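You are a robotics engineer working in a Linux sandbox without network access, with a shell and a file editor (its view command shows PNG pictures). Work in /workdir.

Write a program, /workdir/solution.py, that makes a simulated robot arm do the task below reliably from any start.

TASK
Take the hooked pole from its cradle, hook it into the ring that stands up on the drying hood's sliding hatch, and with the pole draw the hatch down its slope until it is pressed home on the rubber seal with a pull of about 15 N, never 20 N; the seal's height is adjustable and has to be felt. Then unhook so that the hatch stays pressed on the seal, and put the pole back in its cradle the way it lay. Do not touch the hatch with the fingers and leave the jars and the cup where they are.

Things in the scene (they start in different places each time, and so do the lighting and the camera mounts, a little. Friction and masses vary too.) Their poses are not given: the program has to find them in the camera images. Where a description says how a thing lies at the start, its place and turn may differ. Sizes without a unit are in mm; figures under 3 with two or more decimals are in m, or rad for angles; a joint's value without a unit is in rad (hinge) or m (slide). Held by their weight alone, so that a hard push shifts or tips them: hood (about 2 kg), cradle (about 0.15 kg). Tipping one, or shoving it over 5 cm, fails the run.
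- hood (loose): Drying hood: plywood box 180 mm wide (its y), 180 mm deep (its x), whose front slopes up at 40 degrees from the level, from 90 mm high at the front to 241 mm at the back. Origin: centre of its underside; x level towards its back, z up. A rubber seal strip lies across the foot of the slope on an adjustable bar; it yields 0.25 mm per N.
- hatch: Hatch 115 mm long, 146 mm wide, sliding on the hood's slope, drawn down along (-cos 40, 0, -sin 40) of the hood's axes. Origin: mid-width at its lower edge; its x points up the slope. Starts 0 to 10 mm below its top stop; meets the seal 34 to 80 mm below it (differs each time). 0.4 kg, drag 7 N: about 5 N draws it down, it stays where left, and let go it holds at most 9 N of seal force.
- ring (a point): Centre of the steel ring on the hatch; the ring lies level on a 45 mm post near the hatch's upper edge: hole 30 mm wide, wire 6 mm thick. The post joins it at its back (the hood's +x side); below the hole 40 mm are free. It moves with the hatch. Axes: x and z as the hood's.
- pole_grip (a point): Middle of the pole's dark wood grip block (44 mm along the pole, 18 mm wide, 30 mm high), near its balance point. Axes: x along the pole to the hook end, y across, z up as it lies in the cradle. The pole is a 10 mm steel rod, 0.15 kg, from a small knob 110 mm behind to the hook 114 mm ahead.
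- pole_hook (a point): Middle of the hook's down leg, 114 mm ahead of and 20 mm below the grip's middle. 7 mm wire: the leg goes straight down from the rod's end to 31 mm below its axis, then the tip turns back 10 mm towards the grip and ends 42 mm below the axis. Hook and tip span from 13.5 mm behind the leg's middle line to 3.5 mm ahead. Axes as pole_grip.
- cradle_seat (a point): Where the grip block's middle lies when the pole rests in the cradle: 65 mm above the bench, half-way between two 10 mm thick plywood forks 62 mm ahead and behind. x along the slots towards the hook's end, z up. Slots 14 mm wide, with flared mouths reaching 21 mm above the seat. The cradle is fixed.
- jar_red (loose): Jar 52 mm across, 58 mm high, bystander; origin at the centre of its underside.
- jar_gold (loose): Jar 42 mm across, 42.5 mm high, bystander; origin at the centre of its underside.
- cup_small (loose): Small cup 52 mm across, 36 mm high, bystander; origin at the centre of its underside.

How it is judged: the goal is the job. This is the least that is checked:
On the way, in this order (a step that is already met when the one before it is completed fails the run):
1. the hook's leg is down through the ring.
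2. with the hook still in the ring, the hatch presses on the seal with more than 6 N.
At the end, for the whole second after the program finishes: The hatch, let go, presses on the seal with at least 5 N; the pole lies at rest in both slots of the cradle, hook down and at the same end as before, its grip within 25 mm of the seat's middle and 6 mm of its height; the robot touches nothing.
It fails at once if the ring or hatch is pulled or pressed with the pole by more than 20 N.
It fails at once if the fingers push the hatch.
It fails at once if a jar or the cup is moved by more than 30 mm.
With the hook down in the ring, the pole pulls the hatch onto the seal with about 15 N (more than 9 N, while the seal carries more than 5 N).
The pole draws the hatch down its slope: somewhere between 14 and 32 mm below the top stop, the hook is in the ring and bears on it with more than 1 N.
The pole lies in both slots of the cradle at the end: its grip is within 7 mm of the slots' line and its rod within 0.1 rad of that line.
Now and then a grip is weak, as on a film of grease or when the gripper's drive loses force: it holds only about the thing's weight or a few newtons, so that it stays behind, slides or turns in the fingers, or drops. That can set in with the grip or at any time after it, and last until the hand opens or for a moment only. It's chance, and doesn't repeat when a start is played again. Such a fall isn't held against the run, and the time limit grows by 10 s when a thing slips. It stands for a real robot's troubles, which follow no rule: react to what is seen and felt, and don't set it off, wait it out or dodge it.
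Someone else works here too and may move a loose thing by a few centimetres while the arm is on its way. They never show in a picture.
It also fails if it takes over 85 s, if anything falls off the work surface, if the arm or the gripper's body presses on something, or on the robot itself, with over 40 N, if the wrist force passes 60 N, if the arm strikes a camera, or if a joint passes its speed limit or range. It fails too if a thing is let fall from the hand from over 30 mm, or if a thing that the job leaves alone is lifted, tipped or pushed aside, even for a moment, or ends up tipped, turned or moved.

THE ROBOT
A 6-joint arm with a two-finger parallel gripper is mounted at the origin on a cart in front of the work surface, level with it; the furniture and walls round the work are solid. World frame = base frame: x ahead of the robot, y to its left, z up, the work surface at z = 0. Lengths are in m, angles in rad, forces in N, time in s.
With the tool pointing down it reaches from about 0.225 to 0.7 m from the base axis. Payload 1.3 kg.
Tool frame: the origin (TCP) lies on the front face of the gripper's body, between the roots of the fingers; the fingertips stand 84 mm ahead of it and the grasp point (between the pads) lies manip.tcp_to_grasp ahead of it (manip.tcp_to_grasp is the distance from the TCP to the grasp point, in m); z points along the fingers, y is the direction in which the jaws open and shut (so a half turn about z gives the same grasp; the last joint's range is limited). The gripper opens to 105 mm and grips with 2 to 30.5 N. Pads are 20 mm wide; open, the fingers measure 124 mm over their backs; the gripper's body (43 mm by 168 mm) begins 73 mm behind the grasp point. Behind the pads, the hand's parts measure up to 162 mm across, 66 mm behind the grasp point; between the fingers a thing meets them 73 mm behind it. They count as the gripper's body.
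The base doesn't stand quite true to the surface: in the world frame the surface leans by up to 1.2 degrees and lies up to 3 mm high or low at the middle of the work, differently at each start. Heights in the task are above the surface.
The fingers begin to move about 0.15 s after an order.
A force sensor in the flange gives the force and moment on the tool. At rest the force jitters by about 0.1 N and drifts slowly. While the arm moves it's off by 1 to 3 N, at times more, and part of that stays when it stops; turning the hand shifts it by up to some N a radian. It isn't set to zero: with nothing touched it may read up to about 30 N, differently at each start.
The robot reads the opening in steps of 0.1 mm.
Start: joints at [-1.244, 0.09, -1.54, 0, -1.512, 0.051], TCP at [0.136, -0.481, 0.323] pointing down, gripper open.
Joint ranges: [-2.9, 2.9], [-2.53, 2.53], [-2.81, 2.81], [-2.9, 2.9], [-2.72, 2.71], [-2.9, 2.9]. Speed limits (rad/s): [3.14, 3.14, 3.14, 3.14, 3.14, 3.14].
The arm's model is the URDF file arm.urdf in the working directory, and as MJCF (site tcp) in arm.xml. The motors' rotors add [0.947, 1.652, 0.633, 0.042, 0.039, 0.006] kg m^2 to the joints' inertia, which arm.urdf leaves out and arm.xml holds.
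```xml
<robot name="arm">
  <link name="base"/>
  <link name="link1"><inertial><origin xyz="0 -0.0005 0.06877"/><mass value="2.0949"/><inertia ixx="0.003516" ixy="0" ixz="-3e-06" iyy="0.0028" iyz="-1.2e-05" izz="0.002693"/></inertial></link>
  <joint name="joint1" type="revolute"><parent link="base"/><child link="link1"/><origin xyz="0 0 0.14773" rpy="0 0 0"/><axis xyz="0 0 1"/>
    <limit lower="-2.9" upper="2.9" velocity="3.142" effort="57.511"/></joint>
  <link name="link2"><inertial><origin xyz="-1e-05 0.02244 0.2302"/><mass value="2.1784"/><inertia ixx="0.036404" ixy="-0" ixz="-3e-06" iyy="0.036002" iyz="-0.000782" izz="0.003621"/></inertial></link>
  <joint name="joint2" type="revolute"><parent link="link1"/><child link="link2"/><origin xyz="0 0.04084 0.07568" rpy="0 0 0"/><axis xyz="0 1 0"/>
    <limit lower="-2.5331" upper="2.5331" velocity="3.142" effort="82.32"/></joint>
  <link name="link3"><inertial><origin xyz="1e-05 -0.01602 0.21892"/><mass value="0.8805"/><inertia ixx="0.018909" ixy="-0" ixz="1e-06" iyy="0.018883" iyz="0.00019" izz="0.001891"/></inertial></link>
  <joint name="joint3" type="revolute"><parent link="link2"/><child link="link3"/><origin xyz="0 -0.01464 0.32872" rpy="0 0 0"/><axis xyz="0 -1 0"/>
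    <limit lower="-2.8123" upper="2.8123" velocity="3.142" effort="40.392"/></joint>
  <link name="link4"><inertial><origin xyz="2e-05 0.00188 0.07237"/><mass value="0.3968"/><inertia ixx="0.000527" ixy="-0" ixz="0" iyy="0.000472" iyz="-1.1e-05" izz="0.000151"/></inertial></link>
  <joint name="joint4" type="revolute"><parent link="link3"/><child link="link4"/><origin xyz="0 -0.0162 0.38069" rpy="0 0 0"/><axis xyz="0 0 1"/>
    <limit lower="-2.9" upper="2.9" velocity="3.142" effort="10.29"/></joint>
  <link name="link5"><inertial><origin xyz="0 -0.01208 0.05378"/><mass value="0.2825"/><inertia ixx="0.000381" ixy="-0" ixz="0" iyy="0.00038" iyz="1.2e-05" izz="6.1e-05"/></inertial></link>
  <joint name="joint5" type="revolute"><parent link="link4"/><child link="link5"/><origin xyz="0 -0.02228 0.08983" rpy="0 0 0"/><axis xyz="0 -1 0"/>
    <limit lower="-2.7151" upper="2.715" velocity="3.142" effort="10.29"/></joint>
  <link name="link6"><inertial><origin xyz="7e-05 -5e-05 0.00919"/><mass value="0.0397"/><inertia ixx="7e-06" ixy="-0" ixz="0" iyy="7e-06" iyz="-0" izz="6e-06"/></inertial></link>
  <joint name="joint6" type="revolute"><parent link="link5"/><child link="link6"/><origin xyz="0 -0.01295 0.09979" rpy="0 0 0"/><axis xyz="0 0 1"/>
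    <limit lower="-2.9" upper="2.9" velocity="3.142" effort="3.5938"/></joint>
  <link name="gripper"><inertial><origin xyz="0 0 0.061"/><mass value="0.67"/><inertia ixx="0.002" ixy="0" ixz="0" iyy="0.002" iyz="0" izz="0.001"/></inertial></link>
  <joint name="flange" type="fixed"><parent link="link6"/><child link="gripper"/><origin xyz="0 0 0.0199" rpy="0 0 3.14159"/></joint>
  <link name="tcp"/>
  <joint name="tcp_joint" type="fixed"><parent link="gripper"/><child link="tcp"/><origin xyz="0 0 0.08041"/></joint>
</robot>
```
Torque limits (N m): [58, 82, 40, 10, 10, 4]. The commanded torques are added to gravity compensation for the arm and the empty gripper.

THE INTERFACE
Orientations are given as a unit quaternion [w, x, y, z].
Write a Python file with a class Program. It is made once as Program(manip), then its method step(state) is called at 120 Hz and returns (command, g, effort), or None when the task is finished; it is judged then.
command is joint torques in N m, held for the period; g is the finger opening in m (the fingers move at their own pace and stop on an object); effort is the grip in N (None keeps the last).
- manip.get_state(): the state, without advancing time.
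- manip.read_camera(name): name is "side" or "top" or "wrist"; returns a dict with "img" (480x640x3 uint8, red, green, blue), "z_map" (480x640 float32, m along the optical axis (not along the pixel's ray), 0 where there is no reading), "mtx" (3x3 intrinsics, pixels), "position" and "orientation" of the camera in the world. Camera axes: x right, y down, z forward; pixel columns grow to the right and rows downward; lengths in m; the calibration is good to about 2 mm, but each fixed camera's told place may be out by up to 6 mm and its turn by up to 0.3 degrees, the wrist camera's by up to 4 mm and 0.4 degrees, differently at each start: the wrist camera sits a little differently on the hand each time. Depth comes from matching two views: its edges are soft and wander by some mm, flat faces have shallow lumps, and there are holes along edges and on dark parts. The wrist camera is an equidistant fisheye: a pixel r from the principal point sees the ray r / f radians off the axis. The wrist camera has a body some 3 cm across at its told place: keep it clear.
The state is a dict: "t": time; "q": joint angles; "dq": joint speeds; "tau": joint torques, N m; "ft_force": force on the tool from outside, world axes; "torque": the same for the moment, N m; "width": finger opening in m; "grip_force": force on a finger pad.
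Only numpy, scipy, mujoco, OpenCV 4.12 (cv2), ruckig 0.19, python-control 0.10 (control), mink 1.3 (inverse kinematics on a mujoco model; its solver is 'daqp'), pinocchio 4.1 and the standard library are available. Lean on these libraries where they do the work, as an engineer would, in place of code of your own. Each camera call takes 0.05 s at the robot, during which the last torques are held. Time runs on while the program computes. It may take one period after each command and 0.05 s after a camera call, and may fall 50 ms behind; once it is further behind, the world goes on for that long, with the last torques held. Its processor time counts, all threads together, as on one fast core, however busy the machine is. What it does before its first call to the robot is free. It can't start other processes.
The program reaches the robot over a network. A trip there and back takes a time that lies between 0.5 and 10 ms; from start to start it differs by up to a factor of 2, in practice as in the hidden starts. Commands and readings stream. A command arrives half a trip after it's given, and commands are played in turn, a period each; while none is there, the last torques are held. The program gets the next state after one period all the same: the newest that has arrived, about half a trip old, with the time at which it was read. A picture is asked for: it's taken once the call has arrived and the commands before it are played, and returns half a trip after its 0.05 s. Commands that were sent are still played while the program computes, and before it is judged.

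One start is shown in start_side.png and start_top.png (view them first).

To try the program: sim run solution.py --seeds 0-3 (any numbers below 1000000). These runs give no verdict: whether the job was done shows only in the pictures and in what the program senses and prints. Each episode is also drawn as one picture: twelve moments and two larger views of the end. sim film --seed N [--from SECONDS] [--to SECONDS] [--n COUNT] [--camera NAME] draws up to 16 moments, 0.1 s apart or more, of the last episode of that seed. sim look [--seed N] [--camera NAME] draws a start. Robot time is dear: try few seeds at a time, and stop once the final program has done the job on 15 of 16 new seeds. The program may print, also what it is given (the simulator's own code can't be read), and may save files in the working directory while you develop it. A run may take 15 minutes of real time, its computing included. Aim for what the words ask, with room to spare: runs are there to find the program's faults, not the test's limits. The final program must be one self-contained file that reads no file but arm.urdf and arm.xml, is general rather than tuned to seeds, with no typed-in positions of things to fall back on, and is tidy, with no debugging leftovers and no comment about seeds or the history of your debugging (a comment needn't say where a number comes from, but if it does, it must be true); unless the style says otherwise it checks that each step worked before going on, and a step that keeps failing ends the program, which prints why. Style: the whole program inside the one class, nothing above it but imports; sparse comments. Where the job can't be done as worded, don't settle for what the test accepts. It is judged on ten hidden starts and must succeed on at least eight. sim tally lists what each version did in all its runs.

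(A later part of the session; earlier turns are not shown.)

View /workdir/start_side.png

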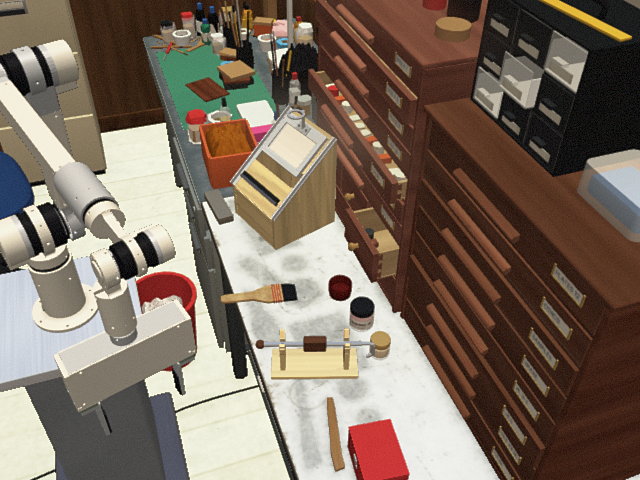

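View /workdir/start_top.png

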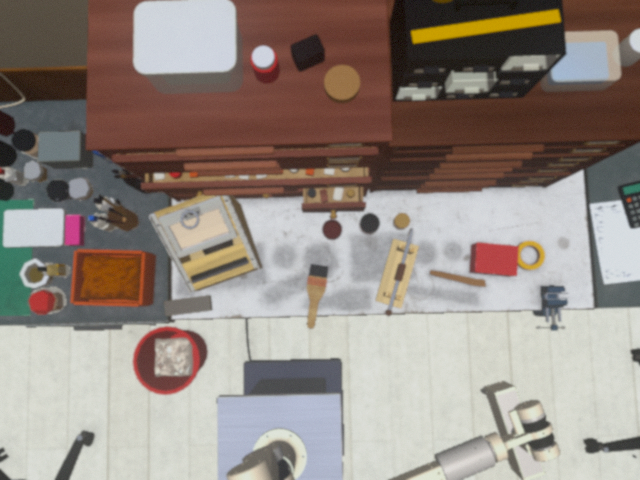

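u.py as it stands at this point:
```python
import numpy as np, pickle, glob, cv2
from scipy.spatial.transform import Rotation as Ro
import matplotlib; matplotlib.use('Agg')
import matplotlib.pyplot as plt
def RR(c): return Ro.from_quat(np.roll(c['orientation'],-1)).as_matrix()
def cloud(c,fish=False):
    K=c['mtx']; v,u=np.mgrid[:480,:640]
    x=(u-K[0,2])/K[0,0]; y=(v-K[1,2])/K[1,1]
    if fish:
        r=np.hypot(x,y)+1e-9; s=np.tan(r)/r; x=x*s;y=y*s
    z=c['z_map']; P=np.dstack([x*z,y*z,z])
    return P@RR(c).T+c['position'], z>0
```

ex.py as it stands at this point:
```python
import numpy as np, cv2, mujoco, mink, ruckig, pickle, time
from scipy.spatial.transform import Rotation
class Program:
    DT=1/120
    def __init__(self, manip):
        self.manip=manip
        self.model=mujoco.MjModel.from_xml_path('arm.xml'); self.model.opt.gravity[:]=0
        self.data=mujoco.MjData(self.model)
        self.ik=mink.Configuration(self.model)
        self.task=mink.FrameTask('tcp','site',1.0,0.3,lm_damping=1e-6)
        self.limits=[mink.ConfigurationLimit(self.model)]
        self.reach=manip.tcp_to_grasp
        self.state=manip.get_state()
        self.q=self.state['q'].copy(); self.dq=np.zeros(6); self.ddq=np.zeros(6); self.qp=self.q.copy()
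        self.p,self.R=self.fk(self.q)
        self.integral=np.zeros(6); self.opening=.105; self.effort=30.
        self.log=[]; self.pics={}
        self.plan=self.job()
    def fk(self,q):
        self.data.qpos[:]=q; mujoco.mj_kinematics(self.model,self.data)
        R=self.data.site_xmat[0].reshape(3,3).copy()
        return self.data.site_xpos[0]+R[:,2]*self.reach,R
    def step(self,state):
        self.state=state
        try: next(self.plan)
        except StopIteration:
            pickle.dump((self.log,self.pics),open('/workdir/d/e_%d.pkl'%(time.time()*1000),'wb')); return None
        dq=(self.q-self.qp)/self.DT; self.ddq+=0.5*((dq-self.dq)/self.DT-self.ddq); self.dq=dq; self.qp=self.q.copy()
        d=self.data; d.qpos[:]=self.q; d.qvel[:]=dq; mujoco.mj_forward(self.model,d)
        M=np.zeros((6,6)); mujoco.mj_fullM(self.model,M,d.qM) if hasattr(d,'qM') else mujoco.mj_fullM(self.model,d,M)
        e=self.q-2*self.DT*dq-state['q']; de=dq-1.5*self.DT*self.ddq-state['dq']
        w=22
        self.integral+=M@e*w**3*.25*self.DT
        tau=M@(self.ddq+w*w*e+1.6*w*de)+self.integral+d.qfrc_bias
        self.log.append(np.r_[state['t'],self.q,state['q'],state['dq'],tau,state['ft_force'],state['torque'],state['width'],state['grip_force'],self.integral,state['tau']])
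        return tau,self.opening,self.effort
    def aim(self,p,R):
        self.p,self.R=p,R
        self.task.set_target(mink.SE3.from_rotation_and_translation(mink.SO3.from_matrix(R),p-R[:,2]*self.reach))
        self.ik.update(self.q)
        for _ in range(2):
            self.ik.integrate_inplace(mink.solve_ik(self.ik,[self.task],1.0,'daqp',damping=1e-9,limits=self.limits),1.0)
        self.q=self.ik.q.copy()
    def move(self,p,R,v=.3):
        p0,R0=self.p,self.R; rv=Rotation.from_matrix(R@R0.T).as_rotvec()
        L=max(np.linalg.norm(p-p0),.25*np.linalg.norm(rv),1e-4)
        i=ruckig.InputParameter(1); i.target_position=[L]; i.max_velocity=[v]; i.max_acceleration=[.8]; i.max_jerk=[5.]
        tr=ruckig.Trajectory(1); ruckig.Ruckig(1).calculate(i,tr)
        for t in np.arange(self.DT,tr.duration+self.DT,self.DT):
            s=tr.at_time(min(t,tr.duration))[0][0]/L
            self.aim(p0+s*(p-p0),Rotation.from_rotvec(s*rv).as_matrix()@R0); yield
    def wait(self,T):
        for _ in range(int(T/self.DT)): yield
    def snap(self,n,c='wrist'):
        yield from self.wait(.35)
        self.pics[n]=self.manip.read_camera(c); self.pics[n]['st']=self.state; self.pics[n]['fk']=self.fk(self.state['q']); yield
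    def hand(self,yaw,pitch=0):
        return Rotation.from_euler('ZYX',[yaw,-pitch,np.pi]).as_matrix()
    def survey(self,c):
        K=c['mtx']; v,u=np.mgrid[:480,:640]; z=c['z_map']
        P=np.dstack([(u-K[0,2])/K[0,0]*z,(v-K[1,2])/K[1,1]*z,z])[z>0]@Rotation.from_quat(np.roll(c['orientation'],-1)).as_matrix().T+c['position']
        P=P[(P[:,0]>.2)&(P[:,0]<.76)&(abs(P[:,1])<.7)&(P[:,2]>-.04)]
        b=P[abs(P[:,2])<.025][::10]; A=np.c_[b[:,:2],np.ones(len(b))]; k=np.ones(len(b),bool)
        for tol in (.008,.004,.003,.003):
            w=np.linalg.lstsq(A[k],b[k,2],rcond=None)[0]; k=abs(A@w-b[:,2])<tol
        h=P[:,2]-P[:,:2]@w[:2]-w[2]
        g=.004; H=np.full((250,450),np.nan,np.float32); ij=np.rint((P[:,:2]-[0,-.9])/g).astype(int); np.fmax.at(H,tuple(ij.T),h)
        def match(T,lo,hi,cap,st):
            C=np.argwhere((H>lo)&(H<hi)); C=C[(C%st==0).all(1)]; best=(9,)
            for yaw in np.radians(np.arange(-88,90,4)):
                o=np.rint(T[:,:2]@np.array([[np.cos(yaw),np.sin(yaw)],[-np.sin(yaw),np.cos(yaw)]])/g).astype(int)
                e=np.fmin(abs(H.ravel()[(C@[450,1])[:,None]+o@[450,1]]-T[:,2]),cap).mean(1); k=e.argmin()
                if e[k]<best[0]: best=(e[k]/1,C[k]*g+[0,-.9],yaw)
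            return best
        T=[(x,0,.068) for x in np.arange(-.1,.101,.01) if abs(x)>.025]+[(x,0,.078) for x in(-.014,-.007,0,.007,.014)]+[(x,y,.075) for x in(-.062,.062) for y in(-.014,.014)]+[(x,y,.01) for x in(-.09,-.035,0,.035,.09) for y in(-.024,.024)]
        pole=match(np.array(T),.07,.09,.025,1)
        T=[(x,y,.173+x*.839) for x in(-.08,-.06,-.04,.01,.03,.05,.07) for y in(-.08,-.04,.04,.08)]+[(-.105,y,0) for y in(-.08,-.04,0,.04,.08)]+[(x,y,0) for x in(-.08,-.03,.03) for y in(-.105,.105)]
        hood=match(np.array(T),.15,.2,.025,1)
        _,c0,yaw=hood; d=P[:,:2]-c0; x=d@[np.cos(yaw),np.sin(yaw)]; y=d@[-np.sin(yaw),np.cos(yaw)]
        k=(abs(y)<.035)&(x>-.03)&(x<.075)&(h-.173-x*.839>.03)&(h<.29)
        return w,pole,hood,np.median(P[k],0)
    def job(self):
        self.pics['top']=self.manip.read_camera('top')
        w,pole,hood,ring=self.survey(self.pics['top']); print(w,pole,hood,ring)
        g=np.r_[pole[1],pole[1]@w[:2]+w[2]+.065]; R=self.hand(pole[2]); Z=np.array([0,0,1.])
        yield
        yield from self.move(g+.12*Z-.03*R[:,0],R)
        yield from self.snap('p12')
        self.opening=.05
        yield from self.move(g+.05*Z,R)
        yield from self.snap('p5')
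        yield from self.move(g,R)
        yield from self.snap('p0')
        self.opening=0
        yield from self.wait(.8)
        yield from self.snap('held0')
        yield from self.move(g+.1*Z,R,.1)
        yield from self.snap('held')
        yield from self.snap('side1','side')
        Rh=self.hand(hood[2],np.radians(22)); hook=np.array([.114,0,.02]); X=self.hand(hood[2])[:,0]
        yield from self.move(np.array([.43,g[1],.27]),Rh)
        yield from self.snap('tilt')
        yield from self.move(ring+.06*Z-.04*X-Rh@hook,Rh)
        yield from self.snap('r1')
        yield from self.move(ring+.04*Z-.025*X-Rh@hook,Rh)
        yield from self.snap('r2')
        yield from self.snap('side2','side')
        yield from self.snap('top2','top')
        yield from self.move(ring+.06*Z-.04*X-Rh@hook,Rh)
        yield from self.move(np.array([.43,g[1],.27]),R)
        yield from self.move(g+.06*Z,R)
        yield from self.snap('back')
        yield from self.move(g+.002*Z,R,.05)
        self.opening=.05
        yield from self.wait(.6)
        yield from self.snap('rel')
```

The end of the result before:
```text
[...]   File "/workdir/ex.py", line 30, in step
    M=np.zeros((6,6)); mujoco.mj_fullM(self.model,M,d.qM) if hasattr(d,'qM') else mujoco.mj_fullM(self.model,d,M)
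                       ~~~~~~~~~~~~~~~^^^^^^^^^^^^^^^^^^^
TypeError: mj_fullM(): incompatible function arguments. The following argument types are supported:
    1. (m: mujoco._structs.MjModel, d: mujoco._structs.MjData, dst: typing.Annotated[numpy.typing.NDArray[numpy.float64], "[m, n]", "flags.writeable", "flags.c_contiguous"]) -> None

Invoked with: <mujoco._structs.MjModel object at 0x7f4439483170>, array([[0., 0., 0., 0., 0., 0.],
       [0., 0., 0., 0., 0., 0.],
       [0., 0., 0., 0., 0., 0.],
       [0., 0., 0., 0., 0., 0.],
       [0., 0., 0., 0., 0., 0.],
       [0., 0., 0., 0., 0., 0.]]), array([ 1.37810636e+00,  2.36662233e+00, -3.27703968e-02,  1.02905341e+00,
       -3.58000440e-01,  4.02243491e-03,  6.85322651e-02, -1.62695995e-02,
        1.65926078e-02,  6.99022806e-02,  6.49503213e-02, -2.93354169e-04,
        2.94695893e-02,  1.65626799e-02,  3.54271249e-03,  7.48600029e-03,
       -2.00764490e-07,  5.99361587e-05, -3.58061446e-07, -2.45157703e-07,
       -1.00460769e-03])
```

```bash
cd /workdir; sed -i "s/mujoco.mj_fullM(self.model,M,d.qM) if hasattr(d,'qM') else //" ex.py; sim run ex.py --seeds 0-1
```

```text
seed 0: ran (21.02 s, 0.05 s of it while the program computed)
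  peaks (forces smoothed over 0.04 s; joint_speed as a share of its limit): {'wrist_N': 7.98, 'joint_speed': 0.37}
  printed:
    [-0.00546299  0.00687835  0.0047889 ] (np.float64(0.005820202661212535), array([ 0.46 , -0.332]), np.float64(-0.13962634015954636)) (np.float64(0.0067500384985603), array([0.544, 0.116]), np.float64(0.13962634015954636)) [0.59791185 0.12634695 0.26920533]
seed 1: ran (20.5 s)
  peaks (forces smoothed over 0.04 s; joint_speed as a share of its limit): {'wrist_N': 2.2, 'joint_speed': 0.4}
  printed:
    [-1.76554525e-02 -7.00998685e-05  4.67862559e-03] (np.float64(0.0054023585318013975), array([ 0.456, -0.3  ]), np.float64(-0.2792526803190927)) (np.float64(0.005897118745202151), array([0.54 , 0.056]), np.float64(0.06981317007977318)) [0.5969874  0.06336692 0.26235604]
seed 0 drawn, picture: /workdir/pics/film_10_0.png
seed 1 drawn, picture: /workdir/pics/film_10_1.png
2 run
```

```bash
cd /workdir; cat > v3.py <<'E'
from u import *
import sys
fs=sorted(glob.glob('d/e_*'))
log,pics=pickle.load(open(fs[-1],'rb')); L=np.array(log)
ns=['p12','p5','p0','held0','held','tilt','r1','r2','back']
cv2.imwrite('a.png',np.vstack([np.hstack([pics[n]['img'] for n in ns[i:i+3]]) for i in (0,3,6)])[...,::-1])
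def dz(z): 
    c=cv2.applyColorMap(np.clip((z-.05)/.25*255,0,255).astype(np.uint8),cv2.COLORMAP_TURBO); c[z==0]=0; return c
cv2.imwrite('b.png',np.vstack([np.hstack([dz(pics[n]['z_map']) for n in ns[i:i+3]]) for i in (0,3,6)]))
fig,a=plt.subplots(6,1,figsize=(18,16)); t=L[:,0]
a[0].plot(t,(L[:,1:7]-L[:,7:13]-2/120*L[:,13:19])*1e3);a[0].legend('123456');a[1].plot(t,L[:,13:19]);a[2].plot(t,L[:,33:39]);a[3].plot(t,L[:,25:28]-L[0,25:28]);a[4].plot(t,L[:,28:31]-L[0,28:31]);a[5].plot(t,L[:,31]*1e3,t,L[:,32])
for x in a:x.grid()
plt.tight_layout();plt.savefig('c.png',dpi=90)
E
python3 v3.py
```

View /workdir/a.png

View /workdir/b.png

View /workdir/c.png

View /workdir/pics/film_10_0.png

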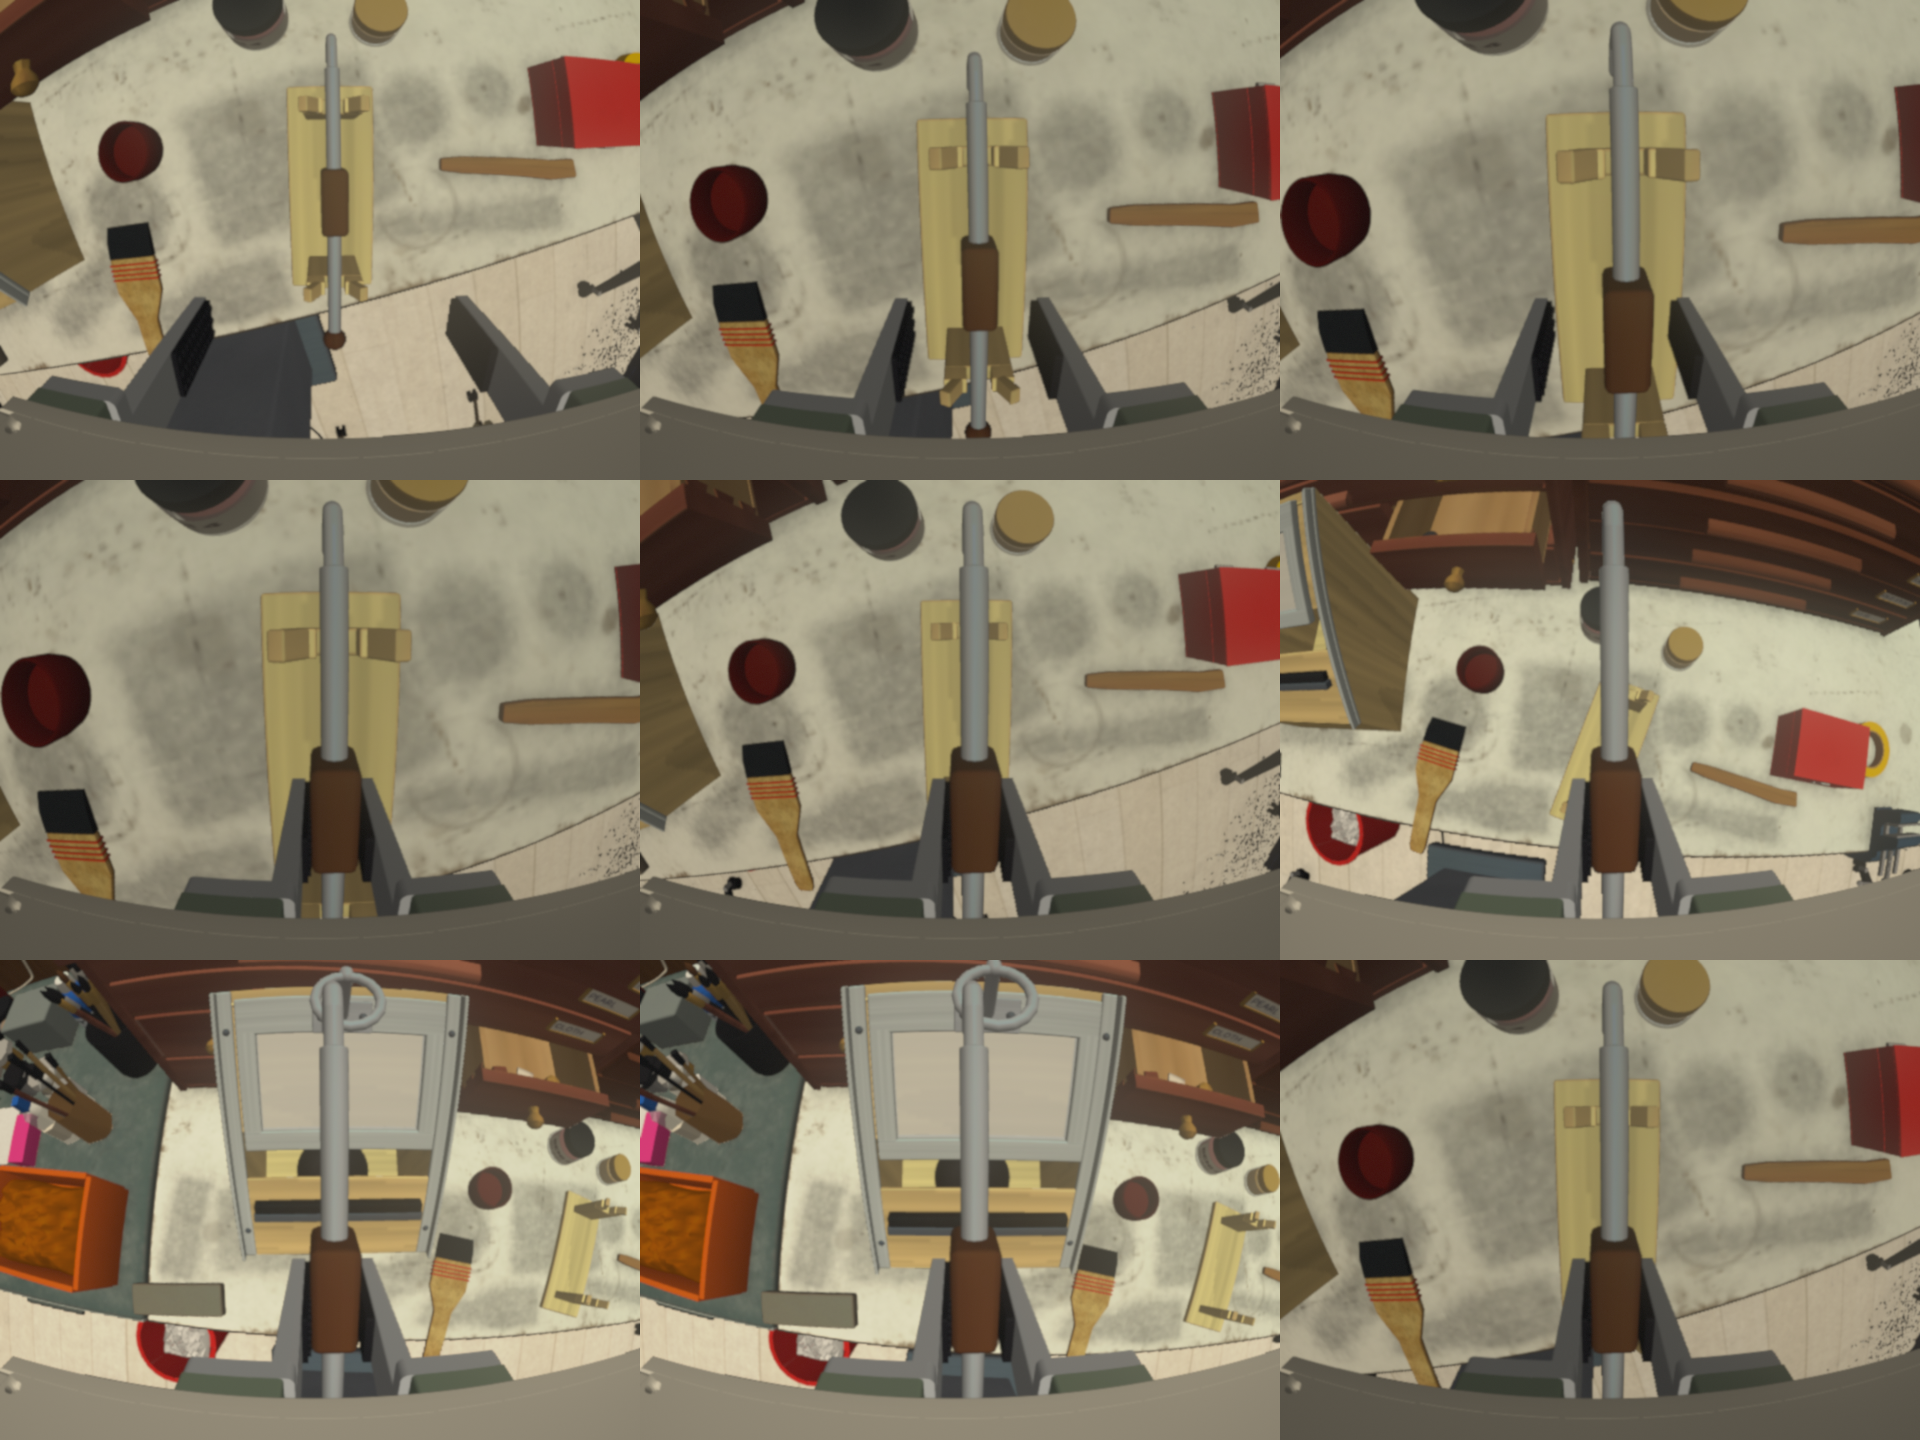

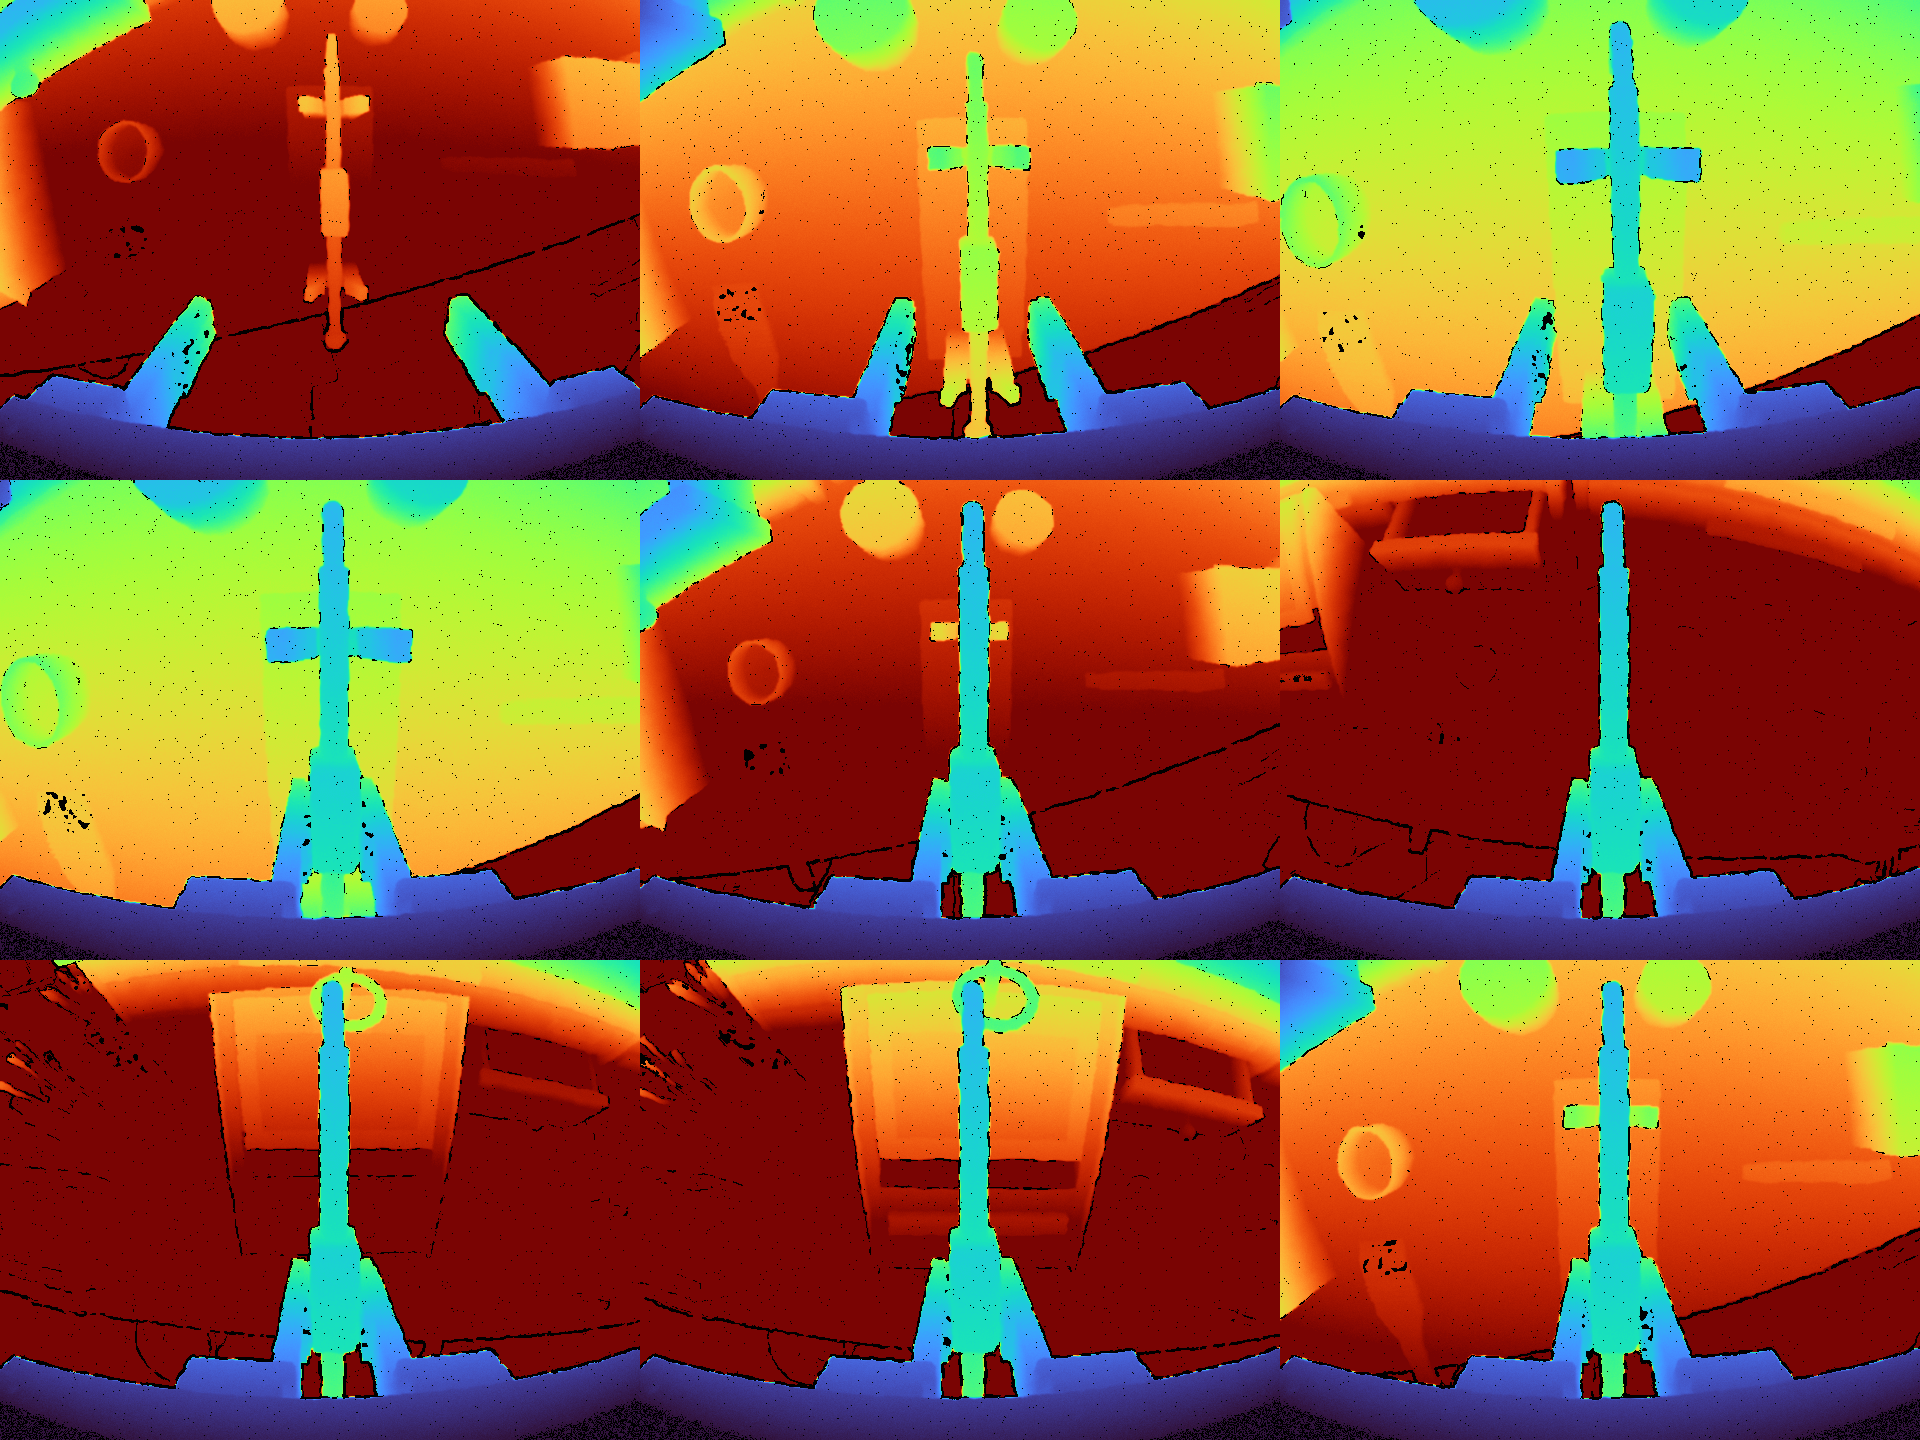

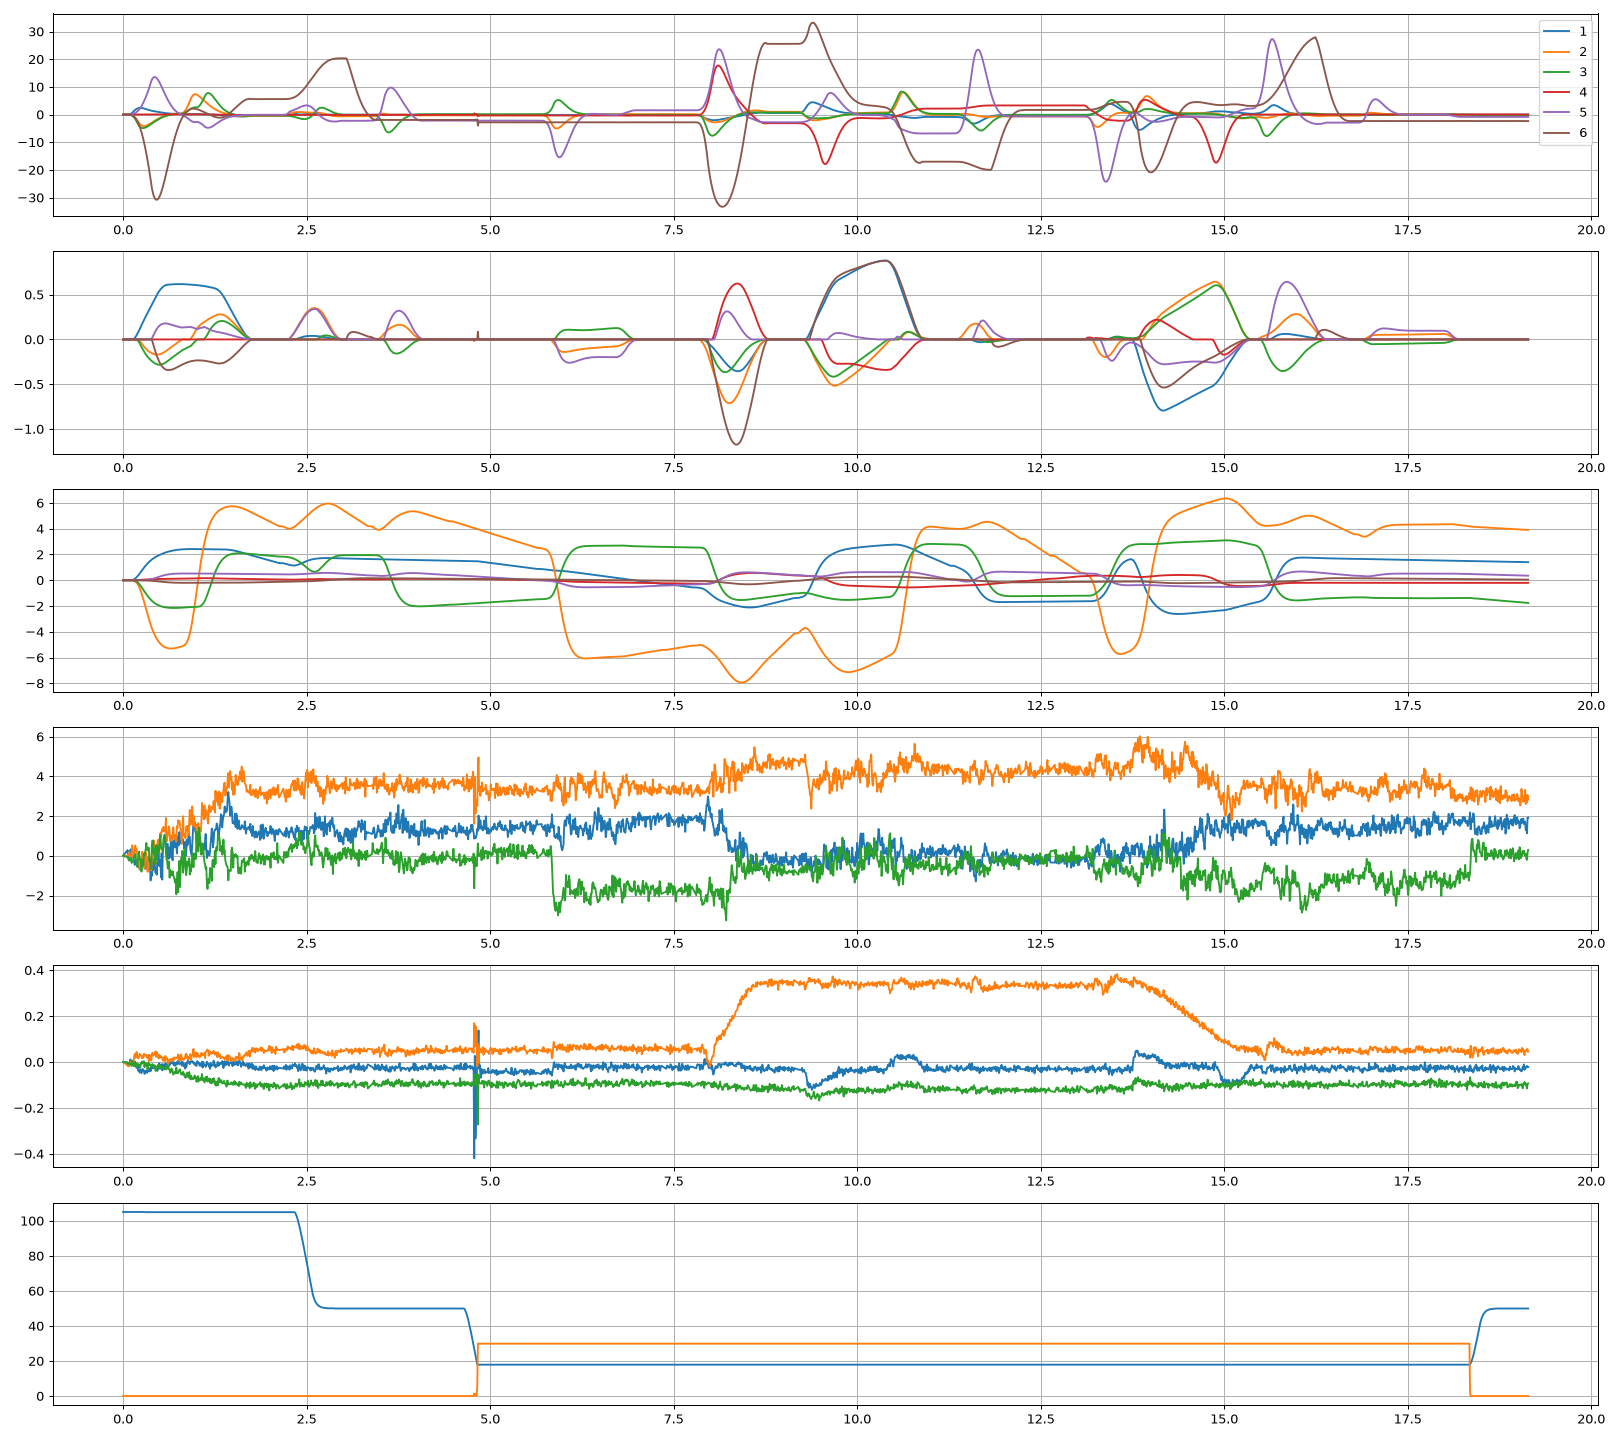

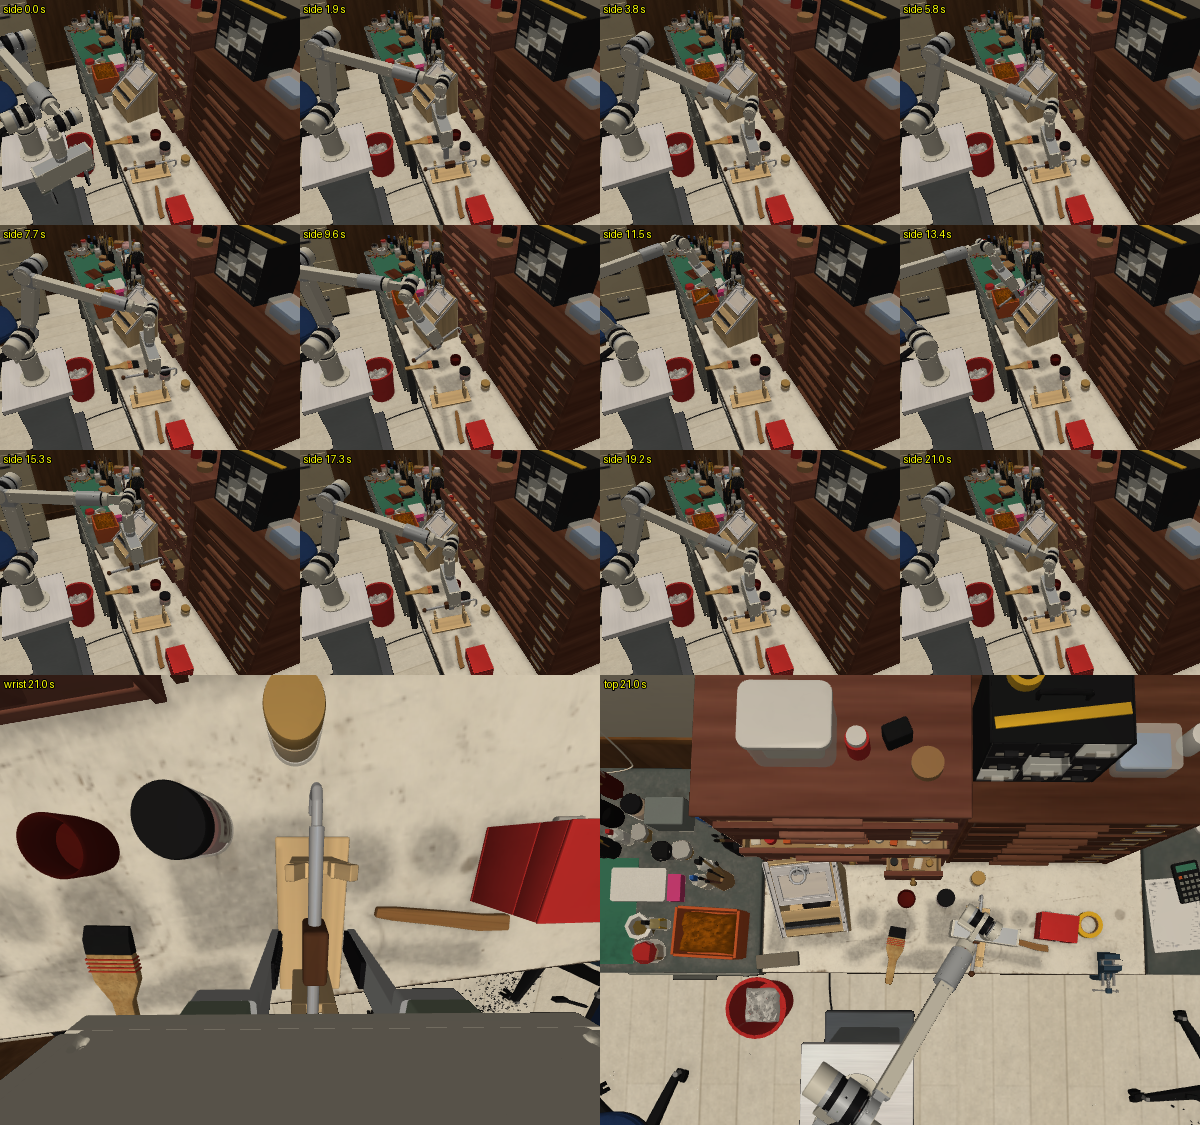

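```bash
cd /workdir; cat > v4.py <<'E'
from u import *
import mujoco
from scipy.signal import savgol_filter
fs=sorted(glob.glob('d/e_*'))
m=mujoco.MjModel.from_xml_path('arm.xml');d=mujoco.MjData(m)
fig,a=plt.subplots(2,3,figsize=(18,10))
for f in fs:
    log,pics=pickle.load(open(f,'rb')); L=np.array(log)
    q=L[:,7:13];dq=L[:,13:19];dd=savgol_filter(dq,9,2,deriv=1,delta=1/120,axis=0);tau=L[:,19:25]
    r=[];G=[]
    for i in range(len(q)):
        d.qpos[:]=q[i];d.qvel[:]=0;d.qacc[:]=0;mujoco.mj_inverse(m,d);g=d.qfrc_inverse.copy();G.append(g)
        d.qvel[:]=dq[i];d.qacc[:]=dd[i];mujoco.mj_inverse(m,d);r.append(tau[max(i-1,0)]-d.qfrc_inverse+g)
    r=np.array(r);G=np.array(G)
    for j in range(6):
        a.flat[j].plot(dq[:,j],r[:,j],'.',ms=2);k=abs(dq[:,j])>.02
        A=np.c_[np.sign(dq[k,j]),dq[k,j],np.sign(dq[k,j])*abs(G[k,j]),np.ones(k.sum())];w=np.linalg.lstsq(A,r[k,j],rcond=None)[0];print(j,w.round(3),np.std(A@w-r[k,j]).round(3),abs(G[:,j]).mean().round(1))
plt.tight_layout();plt.savefig('a.png',dpi=80)
fig,a=plt.subplots(4,3,figsize=(21,16))
for f,c in zip(fs,'rb'):
    log,pics=pickle.load(open(f,'rb'))
    for i,n in enumerate(('p12','p5','held','r2')):
        P,ok=cloud(pics[n],True);p,R=pics[n]['fk'];T=(P[ok]-p)@R*1e3
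        z0={'p12':120,'p5':50}.get(n,0)
        k=(abs(T[:,1])<70)&(abs(T[:,0])<160)&(T[:,2]<z0+(45 if n!='r2' else 45))&(T[:,2]>-50); T=T[k]
        a[i,0].plot(T[:,0],T[:,1],c+'.',ms=.5);a[i,1].plot(T[:,0],-T[:,2],c+'.',ms=.5);a[i,2].plot(T[:,1],-T[:,2],c+'.',ms=.5)
for x in a.flat:x.set_aspect(1);x.grid()
plt.tight_layout();plt.savefig('b.png',dpi=95)
E
python3 v4.py
```

View /workdir/a.png

View /workdir/b.png

```text
0 [ 1.694  1.294  0.    -0.008] 0.041 0.0
1 [ 4.52   3.937  0.04  -0.57 ] 0.36 9.6
2 [1.782 0.554 0.033 0.562] 0.286 8.2
3 [ 0.353  0.404  0.127 -0.029] 0.046 0.3
4 [0.451 0.27  0.466 0.078] 0.206 0.2
5 [ 1.500000e-01  1.880000e-01 -2.346174e+03  5.000000e-03] 0.011 0.0
0 [1.682 1.314 0.    0.003] 0.04 0.0
1 [ 4.36   4.072  0.051 -0.547] 0.297 9.1
2 [ 2.242  0.98  -0.034  0.531] 0.288 8.1
3 [ 0.37   0.384  0.081 -0.021] 0.043 0.3
4 [0.463 0.349 0.057 0.045] 0.051 0.2
5 [ 1.5200e-01  1.6800e-01 -8.4884e+01 -1.0000e-03] 0.003 0.0
```

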